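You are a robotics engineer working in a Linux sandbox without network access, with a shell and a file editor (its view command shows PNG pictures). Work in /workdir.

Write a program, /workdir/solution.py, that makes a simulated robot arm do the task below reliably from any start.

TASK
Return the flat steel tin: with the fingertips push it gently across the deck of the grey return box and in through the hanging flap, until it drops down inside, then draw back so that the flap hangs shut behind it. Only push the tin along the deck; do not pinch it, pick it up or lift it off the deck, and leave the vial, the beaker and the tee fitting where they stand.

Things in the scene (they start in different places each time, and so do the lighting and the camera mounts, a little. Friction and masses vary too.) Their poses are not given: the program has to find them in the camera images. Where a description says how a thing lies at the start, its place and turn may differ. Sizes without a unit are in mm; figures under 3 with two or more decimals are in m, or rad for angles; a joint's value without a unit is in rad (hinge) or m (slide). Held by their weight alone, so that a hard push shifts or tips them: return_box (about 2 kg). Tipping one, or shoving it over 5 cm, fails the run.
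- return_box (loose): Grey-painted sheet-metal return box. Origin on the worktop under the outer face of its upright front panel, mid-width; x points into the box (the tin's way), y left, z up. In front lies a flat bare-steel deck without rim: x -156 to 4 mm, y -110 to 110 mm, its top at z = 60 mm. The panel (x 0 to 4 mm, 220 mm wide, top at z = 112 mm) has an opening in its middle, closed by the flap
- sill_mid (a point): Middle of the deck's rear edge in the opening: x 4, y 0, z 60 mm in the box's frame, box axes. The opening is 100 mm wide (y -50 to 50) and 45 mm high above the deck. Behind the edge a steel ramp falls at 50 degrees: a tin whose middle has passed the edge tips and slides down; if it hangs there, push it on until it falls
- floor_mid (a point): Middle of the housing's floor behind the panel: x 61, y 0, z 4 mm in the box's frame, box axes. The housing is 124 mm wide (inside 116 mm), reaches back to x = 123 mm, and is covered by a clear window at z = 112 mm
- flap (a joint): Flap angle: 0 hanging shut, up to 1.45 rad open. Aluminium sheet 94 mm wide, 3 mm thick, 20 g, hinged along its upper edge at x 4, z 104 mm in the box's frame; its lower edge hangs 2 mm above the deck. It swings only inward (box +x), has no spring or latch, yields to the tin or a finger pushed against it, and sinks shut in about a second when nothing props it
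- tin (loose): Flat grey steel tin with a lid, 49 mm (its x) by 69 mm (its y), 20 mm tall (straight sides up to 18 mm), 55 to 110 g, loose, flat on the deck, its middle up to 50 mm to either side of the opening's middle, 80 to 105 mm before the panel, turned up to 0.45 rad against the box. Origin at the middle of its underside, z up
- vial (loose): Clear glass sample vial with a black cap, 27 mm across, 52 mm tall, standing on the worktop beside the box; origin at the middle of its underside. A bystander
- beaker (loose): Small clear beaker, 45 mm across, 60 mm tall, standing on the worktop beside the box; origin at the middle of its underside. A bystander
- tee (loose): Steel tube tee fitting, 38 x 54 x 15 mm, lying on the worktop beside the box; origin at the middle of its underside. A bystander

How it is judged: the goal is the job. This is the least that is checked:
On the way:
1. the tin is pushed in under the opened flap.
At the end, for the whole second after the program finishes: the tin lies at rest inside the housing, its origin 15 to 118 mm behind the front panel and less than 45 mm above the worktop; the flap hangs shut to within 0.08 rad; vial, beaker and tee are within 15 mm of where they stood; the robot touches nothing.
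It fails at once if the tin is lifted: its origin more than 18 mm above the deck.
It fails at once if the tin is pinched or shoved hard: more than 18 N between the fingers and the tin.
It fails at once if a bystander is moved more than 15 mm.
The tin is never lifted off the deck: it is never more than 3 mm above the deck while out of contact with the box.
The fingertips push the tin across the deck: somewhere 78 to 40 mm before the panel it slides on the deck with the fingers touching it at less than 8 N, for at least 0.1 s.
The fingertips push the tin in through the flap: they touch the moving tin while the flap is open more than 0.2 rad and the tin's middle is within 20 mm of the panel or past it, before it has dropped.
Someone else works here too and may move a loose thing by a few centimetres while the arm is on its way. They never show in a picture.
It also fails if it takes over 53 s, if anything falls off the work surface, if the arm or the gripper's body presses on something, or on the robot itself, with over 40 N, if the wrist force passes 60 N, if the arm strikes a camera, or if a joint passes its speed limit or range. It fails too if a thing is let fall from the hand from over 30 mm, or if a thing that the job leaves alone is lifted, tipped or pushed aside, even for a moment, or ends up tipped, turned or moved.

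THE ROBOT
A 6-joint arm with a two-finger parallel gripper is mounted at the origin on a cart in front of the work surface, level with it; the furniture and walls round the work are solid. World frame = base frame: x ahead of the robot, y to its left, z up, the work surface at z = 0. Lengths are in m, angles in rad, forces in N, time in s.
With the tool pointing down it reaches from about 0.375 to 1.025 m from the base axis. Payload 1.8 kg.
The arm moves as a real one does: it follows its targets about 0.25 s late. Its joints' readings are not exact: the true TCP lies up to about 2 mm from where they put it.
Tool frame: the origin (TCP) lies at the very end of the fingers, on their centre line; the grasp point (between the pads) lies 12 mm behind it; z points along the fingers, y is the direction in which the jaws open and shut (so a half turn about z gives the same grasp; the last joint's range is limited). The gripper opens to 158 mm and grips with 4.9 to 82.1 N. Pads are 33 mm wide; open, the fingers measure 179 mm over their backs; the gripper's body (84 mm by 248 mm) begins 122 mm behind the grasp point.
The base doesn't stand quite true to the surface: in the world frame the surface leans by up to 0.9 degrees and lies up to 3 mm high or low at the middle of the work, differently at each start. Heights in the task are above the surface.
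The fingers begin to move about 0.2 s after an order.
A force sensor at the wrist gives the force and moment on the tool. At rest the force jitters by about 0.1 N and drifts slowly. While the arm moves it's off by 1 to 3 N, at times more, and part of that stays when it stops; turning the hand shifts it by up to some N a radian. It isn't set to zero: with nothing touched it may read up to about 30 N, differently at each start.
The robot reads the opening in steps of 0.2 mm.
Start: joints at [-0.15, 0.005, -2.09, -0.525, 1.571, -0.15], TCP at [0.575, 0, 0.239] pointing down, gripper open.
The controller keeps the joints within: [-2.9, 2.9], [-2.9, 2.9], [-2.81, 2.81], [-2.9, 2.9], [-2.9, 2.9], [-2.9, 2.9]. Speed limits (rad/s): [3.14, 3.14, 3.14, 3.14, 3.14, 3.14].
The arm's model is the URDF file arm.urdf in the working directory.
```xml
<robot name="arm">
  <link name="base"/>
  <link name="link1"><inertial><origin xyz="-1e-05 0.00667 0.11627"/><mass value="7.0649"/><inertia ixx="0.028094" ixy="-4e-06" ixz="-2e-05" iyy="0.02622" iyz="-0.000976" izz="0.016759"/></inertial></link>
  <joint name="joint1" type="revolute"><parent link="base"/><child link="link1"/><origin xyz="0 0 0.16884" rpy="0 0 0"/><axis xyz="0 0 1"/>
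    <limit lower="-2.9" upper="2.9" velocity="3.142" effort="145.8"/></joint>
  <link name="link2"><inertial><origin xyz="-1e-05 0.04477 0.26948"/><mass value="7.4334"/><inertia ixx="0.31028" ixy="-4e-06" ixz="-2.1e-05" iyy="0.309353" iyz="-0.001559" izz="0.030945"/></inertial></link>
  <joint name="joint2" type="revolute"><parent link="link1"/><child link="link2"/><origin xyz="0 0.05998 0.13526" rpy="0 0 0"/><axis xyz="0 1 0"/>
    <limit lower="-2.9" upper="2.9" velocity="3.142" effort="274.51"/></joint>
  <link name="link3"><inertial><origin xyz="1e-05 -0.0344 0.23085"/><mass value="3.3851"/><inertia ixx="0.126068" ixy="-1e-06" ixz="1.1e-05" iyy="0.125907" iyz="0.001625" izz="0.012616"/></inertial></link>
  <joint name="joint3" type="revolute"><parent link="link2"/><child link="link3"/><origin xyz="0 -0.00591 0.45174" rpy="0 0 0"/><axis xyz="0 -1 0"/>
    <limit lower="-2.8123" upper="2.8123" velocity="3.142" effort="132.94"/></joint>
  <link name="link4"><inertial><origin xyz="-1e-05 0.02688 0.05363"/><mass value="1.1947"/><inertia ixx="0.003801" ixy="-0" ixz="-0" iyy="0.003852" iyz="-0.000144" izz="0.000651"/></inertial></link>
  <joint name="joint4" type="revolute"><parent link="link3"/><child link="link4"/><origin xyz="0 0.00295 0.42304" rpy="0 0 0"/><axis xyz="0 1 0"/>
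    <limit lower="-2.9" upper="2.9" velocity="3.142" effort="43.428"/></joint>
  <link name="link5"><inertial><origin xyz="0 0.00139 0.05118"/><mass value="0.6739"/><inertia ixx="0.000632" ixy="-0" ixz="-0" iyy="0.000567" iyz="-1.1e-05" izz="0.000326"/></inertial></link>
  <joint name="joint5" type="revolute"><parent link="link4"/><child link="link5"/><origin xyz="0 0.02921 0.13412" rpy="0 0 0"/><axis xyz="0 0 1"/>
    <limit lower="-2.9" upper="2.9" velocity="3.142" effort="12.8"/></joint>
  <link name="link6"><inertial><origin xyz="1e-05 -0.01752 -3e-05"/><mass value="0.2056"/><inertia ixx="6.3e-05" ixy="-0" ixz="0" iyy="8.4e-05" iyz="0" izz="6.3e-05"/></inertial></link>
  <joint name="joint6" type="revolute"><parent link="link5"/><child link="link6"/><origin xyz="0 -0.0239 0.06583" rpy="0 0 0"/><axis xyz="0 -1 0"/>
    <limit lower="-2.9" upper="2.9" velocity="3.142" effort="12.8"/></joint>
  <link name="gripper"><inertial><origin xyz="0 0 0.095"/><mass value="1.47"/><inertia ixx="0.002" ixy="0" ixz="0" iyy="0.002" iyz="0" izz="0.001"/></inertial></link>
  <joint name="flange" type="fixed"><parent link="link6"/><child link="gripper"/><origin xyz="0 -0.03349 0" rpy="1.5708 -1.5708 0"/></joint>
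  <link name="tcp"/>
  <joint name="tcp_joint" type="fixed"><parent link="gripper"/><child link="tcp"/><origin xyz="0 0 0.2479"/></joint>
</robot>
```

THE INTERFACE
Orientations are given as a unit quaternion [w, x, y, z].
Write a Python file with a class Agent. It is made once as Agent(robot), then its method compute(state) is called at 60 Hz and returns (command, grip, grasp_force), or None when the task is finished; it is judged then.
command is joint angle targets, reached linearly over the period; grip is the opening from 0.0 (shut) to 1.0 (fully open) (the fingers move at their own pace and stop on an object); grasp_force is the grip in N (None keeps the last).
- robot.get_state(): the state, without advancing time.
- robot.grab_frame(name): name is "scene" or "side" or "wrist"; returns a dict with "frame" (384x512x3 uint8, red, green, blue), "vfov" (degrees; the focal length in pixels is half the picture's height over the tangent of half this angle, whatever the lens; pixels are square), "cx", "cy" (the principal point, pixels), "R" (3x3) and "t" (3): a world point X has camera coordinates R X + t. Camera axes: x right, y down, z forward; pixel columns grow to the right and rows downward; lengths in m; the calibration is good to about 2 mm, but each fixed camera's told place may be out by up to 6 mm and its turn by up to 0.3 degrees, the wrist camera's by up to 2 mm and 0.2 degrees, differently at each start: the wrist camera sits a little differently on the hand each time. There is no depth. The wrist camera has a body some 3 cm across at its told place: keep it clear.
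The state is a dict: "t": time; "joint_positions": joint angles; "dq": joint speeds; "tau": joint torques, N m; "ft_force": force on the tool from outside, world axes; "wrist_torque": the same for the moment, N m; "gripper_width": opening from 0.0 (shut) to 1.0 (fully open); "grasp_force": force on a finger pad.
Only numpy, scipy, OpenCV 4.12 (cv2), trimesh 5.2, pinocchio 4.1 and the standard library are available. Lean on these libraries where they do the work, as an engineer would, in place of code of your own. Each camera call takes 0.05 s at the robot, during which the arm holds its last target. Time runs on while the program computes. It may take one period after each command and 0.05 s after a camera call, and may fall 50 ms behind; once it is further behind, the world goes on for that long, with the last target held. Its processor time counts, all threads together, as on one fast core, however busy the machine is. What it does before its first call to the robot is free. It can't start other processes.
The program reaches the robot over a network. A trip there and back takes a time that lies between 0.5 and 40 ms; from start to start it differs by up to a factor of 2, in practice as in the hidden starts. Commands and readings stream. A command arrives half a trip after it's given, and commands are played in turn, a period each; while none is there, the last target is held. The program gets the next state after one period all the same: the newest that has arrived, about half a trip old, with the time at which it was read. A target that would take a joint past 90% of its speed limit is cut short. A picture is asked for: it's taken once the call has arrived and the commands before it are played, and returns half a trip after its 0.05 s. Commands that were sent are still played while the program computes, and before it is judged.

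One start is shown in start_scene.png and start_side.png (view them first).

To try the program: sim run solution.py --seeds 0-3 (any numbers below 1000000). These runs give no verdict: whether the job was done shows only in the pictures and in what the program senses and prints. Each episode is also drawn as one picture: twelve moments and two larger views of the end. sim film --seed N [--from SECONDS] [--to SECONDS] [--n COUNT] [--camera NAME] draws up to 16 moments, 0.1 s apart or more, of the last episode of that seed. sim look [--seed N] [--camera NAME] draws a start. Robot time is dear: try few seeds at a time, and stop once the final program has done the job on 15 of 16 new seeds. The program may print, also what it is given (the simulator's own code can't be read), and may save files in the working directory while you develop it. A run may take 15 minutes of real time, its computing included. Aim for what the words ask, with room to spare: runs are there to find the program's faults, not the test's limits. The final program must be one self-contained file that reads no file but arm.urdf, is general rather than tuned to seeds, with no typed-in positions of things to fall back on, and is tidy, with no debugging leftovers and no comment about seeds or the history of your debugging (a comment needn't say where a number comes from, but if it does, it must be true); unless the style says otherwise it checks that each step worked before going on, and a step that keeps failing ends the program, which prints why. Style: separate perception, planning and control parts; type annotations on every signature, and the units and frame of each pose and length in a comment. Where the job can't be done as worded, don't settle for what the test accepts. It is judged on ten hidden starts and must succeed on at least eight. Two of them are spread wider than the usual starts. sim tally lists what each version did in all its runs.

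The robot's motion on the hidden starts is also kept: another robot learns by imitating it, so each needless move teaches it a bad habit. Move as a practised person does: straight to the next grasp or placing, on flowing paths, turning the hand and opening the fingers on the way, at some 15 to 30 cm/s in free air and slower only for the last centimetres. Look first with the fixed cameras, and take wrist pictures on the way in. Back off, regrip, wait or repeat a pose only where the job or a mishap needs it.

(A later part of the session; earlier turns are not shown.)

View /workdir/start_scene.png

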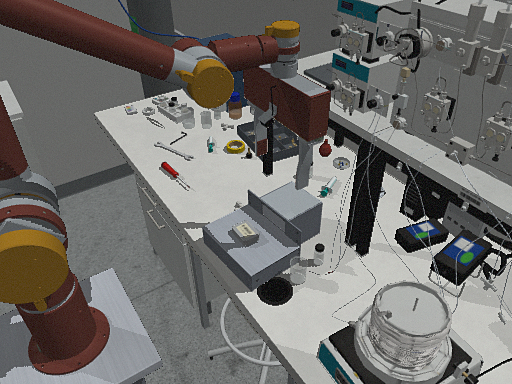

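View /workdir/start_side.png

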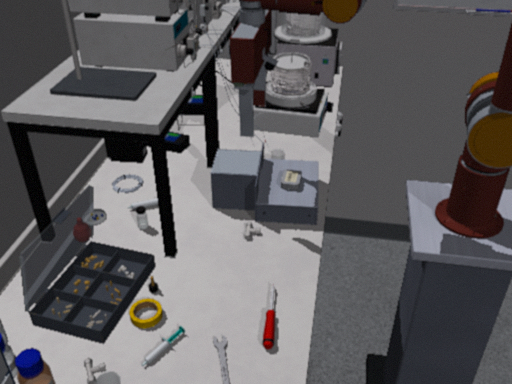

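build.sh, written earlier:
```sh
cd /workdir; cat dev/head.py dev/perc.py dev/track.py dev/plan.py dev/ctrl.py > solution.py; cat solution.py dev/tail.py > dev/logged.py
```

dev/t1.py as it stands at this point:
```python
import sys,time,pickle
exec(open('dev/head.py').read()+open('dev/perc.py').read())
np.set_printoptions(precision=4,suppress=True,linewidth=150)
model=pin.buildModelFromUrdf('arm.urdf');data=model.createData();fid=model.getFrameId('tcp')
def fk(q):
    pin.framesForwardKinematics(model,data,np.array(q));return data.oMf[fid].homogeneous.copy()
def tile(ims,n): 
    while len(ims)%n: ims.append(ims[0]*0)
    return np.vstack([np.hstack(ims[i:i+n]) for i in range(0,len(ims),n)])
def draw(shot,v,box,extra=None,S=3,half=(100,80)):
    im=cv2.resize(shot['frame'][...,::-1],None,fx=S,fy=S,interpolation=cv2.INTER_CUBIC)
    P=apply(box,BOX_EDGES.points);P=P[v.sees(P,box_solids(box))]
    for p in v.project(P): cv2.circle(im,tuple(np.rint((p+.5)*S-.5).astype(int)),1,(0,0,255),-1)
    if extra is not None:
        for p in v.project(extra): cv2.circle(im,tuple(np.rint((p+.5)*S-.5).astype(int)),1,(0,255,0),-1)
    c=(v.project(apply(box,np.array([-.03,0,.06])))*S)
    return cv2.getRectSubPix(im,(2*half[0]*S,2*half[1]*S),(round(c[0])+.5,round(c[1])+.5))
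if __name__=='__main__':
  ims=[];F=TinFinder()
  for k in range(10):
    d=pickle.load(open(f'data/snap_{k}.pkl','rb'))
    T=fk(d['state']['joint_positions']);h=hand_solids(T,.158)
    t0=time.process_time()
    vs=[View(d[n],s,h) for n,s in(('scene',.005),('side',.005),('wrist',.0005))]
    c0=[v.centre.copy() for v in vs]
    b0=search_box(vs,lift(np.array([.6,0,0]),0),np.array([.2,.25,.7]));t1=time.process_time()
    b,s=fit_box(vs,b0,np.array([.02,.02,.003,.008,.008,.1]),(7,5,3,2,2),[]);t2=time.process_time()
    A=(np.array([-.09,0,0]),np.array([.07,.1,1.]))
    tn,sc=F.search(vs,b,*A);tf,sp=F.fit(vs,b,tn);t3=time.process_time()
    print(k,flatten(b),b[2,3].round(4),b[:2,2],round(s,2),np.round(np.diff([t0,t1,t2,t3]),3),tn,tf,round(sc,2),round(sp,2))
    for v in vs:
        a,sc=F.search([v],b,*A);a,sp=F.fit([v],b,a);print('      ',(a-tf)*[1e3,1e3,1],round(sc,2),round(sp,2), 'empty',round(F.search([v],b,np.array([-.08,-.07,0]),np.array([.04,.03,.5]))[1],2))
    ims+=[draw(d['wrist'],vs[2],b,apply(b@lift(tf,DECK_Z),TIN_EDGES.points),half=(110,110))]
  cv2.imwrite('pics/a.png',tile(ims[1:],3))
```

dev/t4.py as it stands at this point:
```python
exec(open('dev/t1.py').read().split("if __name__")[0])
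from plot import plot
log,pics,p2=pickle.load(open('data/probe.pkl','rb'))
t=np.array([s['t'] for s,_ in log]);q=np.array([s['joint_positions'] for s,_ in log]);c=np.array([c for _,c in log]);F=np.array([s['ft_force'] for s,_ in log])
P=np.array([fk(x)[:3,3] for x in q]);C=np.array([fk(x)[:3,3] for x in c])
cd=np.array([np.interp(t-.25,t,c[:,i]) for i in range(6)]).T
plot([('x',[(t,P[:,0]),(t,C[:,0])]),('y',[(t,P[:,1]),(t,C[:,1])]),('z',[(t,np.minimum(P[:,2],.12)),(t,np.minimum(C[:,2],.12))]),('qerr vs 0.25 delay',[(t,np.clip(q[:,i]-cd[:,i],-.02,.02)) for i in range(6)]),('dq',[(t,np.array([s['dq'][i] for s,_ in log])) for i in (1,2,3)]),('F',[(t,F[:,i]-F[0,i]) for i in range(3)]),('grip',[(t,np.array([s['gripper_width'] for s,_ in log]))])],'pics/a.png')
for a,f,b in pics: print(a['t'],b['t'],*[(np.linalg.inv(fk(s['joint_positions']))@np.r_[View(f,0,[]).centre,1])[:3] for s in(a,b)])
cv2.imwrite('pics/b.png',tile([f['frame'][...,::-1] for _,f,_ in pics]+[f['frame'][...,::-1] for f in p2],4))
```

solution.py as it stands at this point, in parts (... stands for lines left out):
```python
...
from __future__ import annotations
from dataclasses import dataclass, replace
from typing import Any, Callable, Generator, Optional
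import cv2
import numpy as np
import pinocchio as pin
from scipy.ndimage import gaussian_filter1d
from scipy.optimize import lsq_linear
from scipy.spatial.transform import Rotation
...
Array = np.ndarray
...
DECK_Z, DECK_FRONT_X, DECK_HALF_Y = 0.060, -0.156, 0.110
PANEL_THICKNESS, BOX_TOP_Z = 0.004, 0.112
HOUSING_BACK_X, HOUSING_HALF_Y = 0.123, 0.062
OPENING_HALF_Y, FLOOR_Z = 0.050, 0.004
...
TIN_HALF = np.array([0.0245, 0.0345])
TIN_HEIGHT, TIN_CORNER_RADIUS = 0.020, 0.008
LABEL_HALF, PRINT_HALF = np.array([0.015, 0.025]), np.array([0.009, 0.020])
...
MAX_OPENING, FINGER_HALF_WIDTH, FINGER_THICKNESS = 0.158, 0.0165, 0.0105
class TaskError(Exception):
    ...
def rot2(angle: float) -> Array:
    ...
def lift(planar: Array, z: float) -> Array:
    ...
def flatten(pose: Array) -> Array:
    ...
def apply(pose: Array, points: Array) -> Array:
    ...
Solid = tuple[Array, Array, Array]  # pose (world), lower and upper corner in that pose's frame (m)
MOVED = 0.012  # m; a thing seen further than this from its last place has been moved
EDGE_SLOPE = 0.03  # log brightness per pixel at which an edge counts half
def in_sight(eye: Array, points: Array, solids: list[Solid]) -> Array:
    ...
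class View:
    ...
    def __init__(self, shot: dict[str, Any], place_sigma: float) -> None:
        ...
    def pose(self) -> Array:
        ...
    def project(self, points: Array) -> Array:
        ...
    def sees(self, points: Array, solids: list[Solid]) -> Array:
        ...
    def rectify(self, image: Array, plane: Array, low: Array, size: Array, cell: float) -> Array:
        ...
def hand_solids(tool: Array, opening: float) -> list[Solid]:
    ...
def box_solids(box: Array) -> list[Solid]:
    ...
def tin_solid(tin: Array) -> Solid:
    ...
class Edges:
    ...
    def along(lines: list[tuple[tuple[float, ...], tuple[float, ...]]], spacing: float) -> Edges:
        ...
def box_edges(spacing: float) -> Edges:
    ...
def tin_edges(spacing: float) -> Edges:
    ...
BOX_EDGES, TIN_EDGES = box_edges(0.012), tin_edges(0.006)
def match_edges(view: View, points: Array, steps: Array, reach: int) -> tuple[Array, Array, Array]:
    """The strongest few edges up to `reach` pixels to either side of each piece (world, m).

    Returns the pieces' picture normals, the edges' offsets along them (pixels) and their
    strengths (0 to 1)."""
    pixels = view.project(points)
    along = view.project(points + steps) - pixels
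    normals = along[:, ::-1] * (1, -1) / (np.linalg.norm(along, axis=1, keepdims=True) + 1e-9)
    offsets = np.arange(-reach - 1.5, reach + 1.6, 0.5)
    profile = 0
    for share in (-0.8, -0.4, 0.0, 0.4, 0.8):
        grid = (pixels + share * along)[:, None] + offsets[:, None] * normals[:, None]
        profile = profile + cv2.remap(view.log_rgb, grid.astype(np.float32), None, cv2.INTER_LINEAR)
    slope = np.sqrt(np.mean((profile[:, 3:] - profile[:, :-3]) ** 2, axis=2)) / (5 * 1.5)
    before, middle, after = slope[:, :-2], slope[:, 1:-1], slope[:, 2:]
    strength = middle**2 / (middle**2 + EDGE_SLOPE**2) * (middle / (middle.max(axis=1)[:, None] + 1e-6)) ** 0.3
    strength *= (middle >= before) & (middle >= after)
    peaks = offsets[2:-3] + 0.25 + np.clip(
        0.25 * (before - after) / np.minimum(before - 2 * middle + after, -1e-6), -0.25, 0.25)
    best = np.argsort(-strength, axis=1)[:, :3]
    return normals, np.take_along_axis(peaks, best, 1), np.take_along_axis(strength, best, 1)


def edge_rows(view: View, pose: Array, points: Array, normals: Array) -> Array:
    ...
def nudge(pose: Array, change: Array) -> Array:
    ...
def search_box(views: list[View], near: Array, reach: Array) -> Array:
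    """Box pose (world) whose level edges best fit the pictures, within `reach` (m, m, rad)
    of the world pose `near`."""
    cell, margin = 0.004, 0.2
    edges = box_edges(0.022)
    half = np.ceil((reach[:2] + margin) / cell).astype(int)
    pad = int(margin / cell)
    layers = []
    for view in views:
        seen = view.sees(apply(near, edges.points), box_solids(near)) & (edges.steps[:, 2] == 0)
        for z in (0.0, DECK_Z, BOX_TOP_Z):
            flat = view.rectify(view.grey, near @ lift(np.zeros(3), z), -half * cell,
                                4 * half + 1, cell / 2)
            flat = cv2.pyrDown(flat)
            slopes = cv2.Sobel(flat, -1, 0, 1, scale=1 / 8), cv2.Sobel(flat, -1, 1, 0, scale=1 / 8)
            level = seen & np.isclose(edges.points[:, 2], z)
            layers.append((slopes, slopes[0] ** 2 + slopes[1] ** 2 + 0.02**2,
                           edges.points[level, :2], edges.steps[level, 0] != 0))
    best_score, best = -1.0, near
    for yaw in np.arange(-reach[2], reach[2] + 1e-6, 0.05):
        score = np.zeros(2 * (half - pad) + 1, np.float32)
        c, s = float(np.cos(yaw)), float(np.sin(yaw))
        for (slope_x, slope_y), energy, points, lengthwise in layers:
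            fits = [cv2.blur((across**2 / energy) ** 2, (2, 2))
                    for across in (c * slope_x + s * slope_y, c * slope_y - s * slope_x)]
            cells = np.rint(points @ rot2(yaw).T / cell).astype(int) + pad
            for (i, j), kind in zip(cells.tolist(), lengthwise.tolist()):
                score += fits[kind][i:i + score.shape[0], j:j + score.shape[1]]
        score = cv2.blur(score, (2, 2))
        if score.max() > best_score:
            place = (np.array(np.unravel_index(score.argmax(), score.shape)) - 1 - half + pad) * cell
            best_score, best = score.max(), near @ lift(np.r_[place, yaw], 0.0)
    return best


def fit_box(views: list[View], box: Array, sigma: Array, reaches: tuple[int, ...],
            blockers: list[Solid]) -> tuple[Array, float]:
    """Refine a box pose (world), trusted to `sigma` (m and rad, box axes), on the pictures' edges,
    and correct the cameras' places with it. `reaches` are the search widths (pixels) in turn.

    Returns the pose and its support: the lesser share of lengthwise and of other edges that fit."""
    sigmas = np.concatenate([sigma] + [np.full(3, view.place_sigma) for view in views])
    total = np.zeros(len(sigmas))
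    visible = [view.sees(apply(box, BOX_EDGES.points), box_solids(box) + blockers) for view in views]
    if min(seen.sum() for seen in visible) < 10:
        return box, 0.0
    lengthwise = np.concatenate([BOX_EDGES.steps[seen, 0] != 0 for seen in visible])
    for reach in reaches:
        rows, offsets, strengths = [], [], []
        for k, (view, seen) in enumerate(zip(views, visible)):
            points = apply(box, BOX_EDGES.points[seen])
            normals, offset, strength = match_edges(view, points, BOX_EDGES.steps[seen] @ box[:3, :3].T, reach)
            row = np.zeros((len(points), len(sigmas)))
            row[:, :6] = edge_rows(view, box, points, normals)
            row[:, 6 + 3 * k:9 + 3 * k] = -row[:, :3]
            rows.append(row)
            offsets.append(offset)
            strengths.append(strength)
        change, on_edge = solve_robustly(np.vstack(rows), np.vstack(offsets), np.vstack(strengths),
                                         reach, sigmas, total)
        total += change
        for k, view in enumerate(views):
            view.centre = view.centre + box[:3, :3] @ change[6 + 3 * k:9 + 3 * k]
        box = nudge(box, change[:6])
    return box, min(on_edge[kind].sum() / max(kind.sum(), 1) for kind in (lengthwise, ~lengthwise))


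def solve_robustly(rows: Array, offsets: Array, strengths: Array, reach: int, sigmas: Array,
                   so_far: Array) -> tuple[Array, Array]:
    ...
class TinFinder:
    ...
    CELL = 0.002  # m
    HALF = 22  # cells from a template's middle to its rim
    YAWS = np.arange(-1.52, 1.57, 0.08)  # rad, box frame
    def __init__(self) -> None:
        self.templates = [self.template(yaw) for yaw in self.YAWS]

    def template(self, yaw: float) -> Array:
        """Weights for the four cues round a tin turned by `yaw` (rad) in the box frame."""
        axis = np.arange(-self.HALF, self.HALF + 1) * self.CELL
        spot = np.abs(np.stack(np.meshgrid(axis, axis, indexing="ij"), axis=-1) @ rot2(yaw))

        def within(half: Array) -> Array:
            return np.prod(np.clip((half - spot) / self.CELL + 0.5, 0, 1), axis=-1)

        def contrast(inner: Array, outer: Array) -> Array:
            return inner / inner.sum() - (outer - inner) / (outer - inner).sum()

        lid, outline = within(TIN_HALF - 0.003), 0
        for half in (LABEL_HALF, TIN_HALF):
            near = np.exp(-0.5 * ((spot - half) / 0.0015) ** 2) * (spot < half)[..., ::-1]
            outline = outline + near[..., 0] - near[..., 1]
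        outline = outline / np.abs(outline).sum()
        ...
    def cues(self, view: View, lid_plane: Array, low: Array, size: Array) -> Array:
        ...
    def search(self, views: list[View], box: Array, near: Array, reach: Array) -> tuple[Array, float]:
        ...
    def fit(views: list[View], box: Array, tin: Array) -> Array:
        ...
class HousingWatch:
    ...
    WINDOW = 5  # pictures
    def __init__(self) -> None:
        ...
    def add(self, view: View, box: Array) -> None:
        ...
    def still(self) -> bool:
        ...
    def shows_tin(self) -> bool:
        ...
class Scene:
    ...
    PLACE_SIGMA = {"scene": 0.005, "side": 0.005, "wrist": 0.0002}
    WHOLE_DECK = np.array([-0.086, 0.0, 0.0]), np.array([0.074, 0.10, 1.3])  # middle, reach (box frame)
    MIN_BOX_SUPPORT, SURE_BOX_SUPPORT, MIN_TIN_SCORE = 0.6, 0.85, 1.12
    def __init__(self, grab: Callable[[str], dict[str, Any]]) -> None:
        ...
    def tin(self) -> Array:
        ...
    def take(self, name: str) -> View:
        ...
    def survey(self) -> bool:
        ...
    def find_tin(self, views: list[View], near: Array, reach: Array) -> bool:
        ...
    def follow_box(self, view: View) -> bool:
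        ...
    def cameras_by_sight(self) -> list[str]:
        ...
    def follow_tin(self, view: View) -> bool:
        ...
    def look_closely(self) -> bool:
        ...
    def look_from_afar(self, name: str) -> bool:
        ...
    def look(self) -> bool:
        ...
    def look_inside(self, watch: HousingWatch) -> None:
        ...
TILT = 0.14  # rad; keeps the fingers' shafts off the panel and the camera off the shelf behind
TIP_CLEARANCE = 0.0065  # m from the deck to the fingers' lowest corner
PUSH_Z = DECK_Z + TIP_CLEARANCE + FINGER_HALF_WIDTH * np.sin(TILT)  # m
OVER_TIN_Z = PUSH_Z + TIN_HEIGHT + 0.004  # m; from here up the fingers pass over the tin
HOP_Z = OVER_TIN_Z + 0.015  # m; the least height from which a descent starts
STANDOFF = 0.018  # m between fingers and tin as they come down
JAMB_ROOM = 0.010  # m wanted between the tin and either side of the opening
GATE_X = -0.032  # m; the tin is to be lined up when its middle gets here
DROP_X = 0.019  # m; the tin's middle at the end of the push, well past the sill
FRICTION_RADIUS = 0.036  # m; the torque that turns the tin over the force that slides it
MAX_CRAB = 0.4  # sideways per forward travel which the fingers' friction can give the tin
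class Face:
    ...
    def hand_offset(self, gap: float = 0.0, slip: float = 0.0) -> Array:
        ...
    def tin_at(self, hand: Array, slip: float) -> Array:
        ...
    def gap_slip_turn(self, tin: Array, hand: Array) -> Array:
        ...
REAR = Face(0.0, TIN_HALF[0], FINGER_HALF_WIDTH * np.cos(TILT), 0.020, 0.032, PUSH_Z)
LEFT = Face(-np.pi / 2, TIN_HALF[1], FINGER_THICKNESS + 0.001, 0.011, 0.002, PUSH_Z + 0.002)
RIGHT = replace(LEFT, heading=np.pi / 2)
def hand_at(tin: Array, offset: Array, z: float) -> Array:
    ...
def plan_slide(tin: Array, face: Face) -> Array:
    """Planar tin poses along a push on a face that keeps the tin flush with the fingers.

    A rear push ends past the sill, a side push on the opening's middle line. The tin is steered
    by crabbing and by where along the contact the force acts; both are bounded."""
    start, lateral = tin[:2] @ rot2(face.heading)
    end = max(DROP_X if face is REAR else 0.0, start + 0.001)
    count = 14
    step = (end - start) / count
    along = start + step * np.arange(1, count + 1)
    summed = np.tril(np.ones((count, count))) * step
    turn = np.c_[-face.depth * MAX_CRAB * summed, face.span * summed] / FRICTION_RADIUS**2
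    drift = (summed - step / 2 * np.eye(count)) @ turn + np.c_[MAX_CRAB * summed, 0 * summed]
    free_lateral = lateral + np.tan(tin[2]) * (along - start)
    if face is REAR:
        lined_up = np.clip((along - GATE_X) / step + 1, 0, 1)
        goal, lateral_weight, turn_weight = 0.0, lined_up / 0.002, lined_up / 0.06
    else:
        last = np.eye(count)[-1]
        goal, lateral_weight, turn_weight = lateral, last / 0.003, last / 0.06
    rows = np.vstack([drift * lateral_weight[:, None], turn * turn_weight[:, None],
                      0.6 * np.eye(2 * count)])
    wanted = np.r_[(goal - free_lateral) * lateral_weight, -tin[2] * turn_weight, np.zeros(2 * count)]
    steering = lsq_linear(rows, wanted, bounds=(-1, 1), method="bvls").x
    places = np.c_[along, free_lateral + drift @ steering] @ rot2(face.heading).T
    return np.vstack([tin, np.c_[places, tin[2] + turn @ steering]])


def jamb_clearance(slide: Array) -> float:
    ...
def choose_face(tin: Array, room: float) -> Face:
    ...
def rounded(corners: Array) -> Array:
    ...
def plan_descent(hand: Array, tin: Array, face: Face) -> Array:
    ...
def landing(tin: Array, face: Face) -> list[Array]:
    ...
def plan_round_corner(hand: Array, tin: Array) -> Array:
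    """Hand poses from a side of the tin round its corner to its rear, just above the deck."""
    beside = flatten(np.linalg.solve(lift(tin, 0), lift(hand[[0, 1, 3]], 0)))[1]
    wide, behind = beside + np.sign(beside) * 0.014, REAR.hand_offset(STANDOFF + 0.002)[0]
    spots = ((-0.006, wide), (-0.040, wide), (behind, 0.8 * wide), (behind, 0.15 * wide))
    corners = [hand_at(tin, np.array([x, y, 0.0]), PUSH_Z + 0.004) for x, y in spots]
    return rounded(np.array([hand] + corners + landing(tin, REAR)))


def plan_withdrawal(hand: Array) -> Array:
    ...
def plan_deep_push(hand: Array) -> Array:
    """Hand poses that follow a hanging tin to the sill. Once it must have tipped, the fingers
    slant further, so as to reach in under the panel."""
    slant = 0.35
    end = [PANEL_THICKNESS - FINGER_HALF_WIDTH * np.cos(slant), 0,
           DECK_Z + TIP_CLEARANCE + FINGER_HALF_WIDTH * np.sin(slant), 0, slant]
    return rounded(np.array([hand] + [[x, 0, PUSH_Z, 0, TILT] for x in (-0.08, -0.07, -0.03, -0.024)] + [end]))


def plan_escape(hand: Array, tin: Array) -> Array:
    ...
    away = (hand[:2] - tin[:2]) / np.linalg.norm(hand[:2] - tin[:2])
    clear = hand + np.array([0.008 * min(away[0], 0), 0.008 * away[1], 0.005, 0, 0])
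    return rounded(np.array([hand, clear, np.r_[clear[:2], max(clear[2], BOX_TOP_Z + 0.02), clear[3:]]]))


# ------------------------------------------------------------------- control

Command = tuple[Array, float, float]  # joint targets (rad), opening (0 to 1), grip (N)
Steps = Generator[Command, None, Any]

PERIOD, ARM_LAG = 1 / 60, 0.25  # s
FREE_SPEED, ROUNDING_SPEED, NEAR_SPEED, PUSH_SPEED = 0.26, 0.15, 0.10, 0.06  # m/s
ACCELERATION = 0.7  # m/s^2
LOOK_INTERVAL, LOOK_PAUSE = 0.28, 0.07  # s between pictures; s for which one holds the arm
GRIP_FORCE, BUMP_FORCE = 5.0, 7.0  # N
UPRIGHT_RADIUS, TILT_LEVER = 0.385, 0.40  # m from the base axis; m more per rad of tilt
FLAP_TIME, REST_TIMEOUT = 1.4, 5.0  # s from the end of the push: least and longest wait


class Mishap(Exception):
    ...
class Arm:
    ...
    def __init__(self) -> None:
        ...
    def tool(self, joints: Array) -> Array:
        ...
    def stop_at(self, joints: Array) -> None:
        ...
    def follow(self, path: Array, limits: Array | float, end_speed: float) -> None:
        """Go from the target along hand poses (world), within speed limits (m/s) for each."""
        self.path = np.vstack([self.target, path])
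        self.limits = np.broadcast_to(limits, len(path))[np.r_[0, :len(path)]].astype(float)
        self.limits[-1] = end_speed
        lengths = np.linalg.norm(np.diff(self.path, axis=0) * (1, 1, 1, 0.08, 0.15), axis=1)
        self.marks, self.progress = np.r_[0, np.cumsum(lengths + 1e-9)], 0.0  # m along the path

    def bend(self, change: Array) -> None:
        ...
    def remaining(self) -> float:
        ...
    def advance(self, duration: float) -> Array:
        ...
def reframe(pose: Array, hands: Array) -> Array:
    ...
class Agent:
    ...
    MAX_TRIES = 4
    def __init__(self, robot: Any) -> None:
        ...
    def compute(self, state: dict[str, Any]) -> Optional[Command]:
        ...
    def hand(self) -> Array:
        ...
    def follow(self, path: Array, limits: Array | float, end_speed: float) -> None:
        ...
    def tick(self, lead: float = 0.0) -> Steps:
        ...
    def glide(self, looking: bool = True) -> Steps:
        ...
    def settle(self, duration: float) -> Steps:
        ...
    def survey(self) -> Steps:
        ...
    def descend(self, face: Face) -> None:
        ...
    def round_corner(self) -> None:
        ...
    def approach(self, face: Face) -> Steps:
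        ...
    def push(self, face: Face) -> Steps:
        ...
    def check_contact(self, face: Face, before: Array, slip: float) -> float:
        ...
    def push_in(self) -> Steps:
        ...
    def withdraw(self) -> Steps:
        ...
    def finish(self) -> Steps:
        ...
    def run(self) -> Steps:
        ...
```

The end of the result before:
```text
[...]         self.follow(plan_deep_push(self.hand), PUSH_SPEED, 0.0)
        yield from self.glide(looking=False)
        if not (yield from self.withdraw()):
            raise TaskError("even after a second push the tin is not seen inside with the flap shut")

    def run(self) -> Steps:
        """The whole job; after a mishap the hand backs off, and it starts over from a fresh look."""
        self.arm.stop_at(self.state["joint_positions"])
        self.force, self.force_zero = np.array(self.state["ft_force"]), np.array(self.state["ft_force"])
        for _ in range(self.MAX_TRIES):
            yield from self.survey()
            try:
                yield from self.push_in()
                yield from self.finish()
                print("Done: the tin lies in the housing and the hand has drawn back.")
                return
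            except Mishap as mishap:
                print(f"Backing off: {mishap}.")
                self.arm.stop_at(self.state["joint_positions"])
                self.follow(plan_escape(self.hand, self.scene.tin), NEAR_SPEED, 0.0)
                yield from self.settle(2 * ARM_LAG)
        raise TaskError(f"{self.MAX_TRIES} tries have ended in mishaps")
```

```bash
cd /workdir; python - <<'E'
def rep(s,a,b):
    assert a in s,a; return s.replace(a,b)
s=open('dev/perc.py').read()
s=rep(s,"    strength = middle**2 / (middle**2 + EDGE_SLOPE**2) * (middle / (middle.max(axis=1)[:, None] + 1e-6)) ** 0.3\n","    strength = middle**2 / (middle**2 + EDGE_SLOPE**2)\n    strength *= (middle / (middle.max(axis=1, keepdims=True) + 1e-6)) ** 0.3\n")
s=rep(s,'''            points = apply(box, BOX_EDGES.points[seen])
            normals, offset, strength = match_edges(view, points, BOX_EDGES.steps[seen] @ box[:3, :3].T, reach)''','''            points, steps = apply(box, BOX_EDGES.points[seen]), BOX_EDGES.steps[seen] @ box[:3, :3].T
            normals, offset, strength = match_edges(view, points, steps, reach)''')
s=rep(s,"    cell, margin = 0.004, 0.2\n","    cell, margin = 0.004, 0.2  # m; the margin holds the whole box round its origin\n")
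s=rep(s,"        def within(half: Array) -> Array:\n",'        def within(half: Array) -> Array:\n            """Mask of a rectangle with these half sizes (m, tin frame)."""\n')
s=rep(s,"        def contrast(inner: Array, outer: Array) -> Array:\n",'        def contrast(inner: Array, outer: Array) -> Array:\n            """Weights for the mean in one mask less the mean in the rest of another."""\n')
open('dev/perc.py','w').write(s)
s=open('dev/plan.py').read()
s=rep(s,"    return rounded(np.array([hand] + [[x, 0, PUSH_Z, 0, TILT] for x in (-0.08, -0.07, -0.03, -0.024)] + [end]))","    level = [[x, 0, PUSH_Z, 0, TILT] for x in (-0.08, -0.07, -0.03, -0.024)]\n    return rounded(np.array([hand, *level, end]))")
s=rep(s,"    slant = 0.35\n","    slant = 0.35  # rad\n")
s=rep(s,"    spots = ((-0.006, wide), (-0.040, wide), (behind, 0.8 * wide), (behind, 0.15 * wide))\n","    spots = ((-0.006, wide), (-0.040, wide), (behind, 0.8 * wide), (behind, 0.15 * wide))  # tin frame (m)\n")
s=rep(s,"    turn = np.c_[-face","    # Turn (rad) and sideways drift (m) at each step, per unit of each step's crab and force offset.\n    turn = np.c_[-face")
open('dev/plan.py','w').write(s)
s=open('dev/ctrl.py').read()
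s=rep(s,"ACCELERATION = 0.7  # m/s^2","ACCELERATION = 0.7  # m/s^2; braking is half as hard")
s=rep(s,"        lengths = np.linalg.norm","        # Turning and tilting count as path too, at so many m per rad.\n        lengths = np.linalg.norm")
s=rep(s,'''Command = tuple''','''Command = tuple''')
open('dev/ctrl.py','w').write(s)
E
sh dev/build.sh; awk 'length>110{print FNR": "length}' solution.py; sim run solution.py --seeds 100-107 | tee out2.txt
cat > dev/ends.py <<'E'
import sys,re,cv2,numpy as np
ims=[]
for s,f in re.findall(r'seed (\d+) drawn, picture: (\S+)',open(sys.argv[1]).read()):
    im=cv2.imread(f)[675:1010,100:500].copy()
    w=im[20:150,135:275].astype(float);g=cv2.GaussianBlur(w,None,18);im[20:150,135:275]=np.clip((w-g)*7+140,0,255)
    cv2.putText(im,s,(5,25),0,.8,(0,0,255),2);ims.append(cv2.resize(im,None,fx=1.2,fy=1.2))
cv2.imwrite('pics/a.png',np.vstack([np.hstack(ims[i:i+4]) for i in range(0,len(ims),4)]))
E
python dev/ends.py out2.txt
```

View /workdir/pics/a.png

```text
seed 100: ran (6.91 s, 0.24 s of it while the program computed)
  peaks (forces smoothed over 0.04 s; joint_speed as a share of its limit): {'wrist_N': 2.92, 'joint_speed': 0.3}
  printed:
    Done: the tin lies in the housing and the hand has drawn back.
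seed 101: ran (7.52 s, 0.23 s of it while the program computed)
  peaks (forces smoothed over 0.04 s; joint_speed as a share of its limit): {'wrist_N': 2.2, 'joint_speed': 0.31}
  printed:
    Done: the tin lies in the housing and the hand has drawn back.
seed 102: ran (6.81 s, 0.23 s of it while the program computed)
  peaks (forces smoothed over 0.04 s; joint_speed as a share of its limit): {'wrist_N': 3.0, 'joint_speed': 0.33}
  printed:
    Done: the tin lies in the housing and the hand has drawn back.
seed 103: ran (7.29 s, 0.23 s of it while the program computed)
  peaks (forces smoothed over 0.04 s; joint_speed as a share of its limit): {'wrist_N': 2.84, 'joint_speed': 0.3}
  printed:
    Done: the tin lies in the housing and the hand has drawn back.
seed 104: ran (7.45 s, 0.23 s of it while the program computed)
  peaks (forces smoothed over 0.04 s; joint_speed as a share of its limit): {'wrist_N': 2.98, 'joint_speed': 0.3}
  printed:
    Done: the tin lies in the housing and the hand has drawn back.
seed 105: ran (7.32 s, 0.23 s of it while the program computed)
  peaks (forces smoothed over 0.04 s; joint_speed as a share of its limit): {'wrist_N': 3.36, 'joint_speed': 0.31}
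  printed:
    Done: the tin lies in the housing and the hand has drawn back.
seed 106: ran (9.15 s, 0.25 s of it while the program computed)
  peaks (forces smoothed over 0.04 s; joint_speed as a share of its limit): {'wrist_N': 2.98, 'joint_speed': 0.29}
  printed:
    Done: the tin lies in the housing and the hand has drawn back.
seed 107: ran (7.26 s, 0.22 s of it while the program computed)
  peaks (forces smoothed over 0.04 s; joint_speed as a share of its limit): {'wrist_N': 2.97, 'joint_speed': 0.3}
  printed:
    Done: the tin lies in the housing and the hand has drawn back.
seed 100 drawn, picture: /workdir/pics/film_43_100.png
seed 101 drawn, picture: /workdir/pics/film_43_101.png
seed 102 drawn, picture: /workdir/pics/film_43_102.png
seed 103 drawn, picture: /workdir/pics/film_43_103.png
seed 104 drawn, picture: /workdir/pics/film_43_104.png
seed 105 drawn, picture: /workdir/pics/film_43_105.png
seed 106 drawn, picture: /workdir/pics/film_43_106.png
seed 107 drawn, picture: /workdir/pics/film_43_107.png
8 run
```

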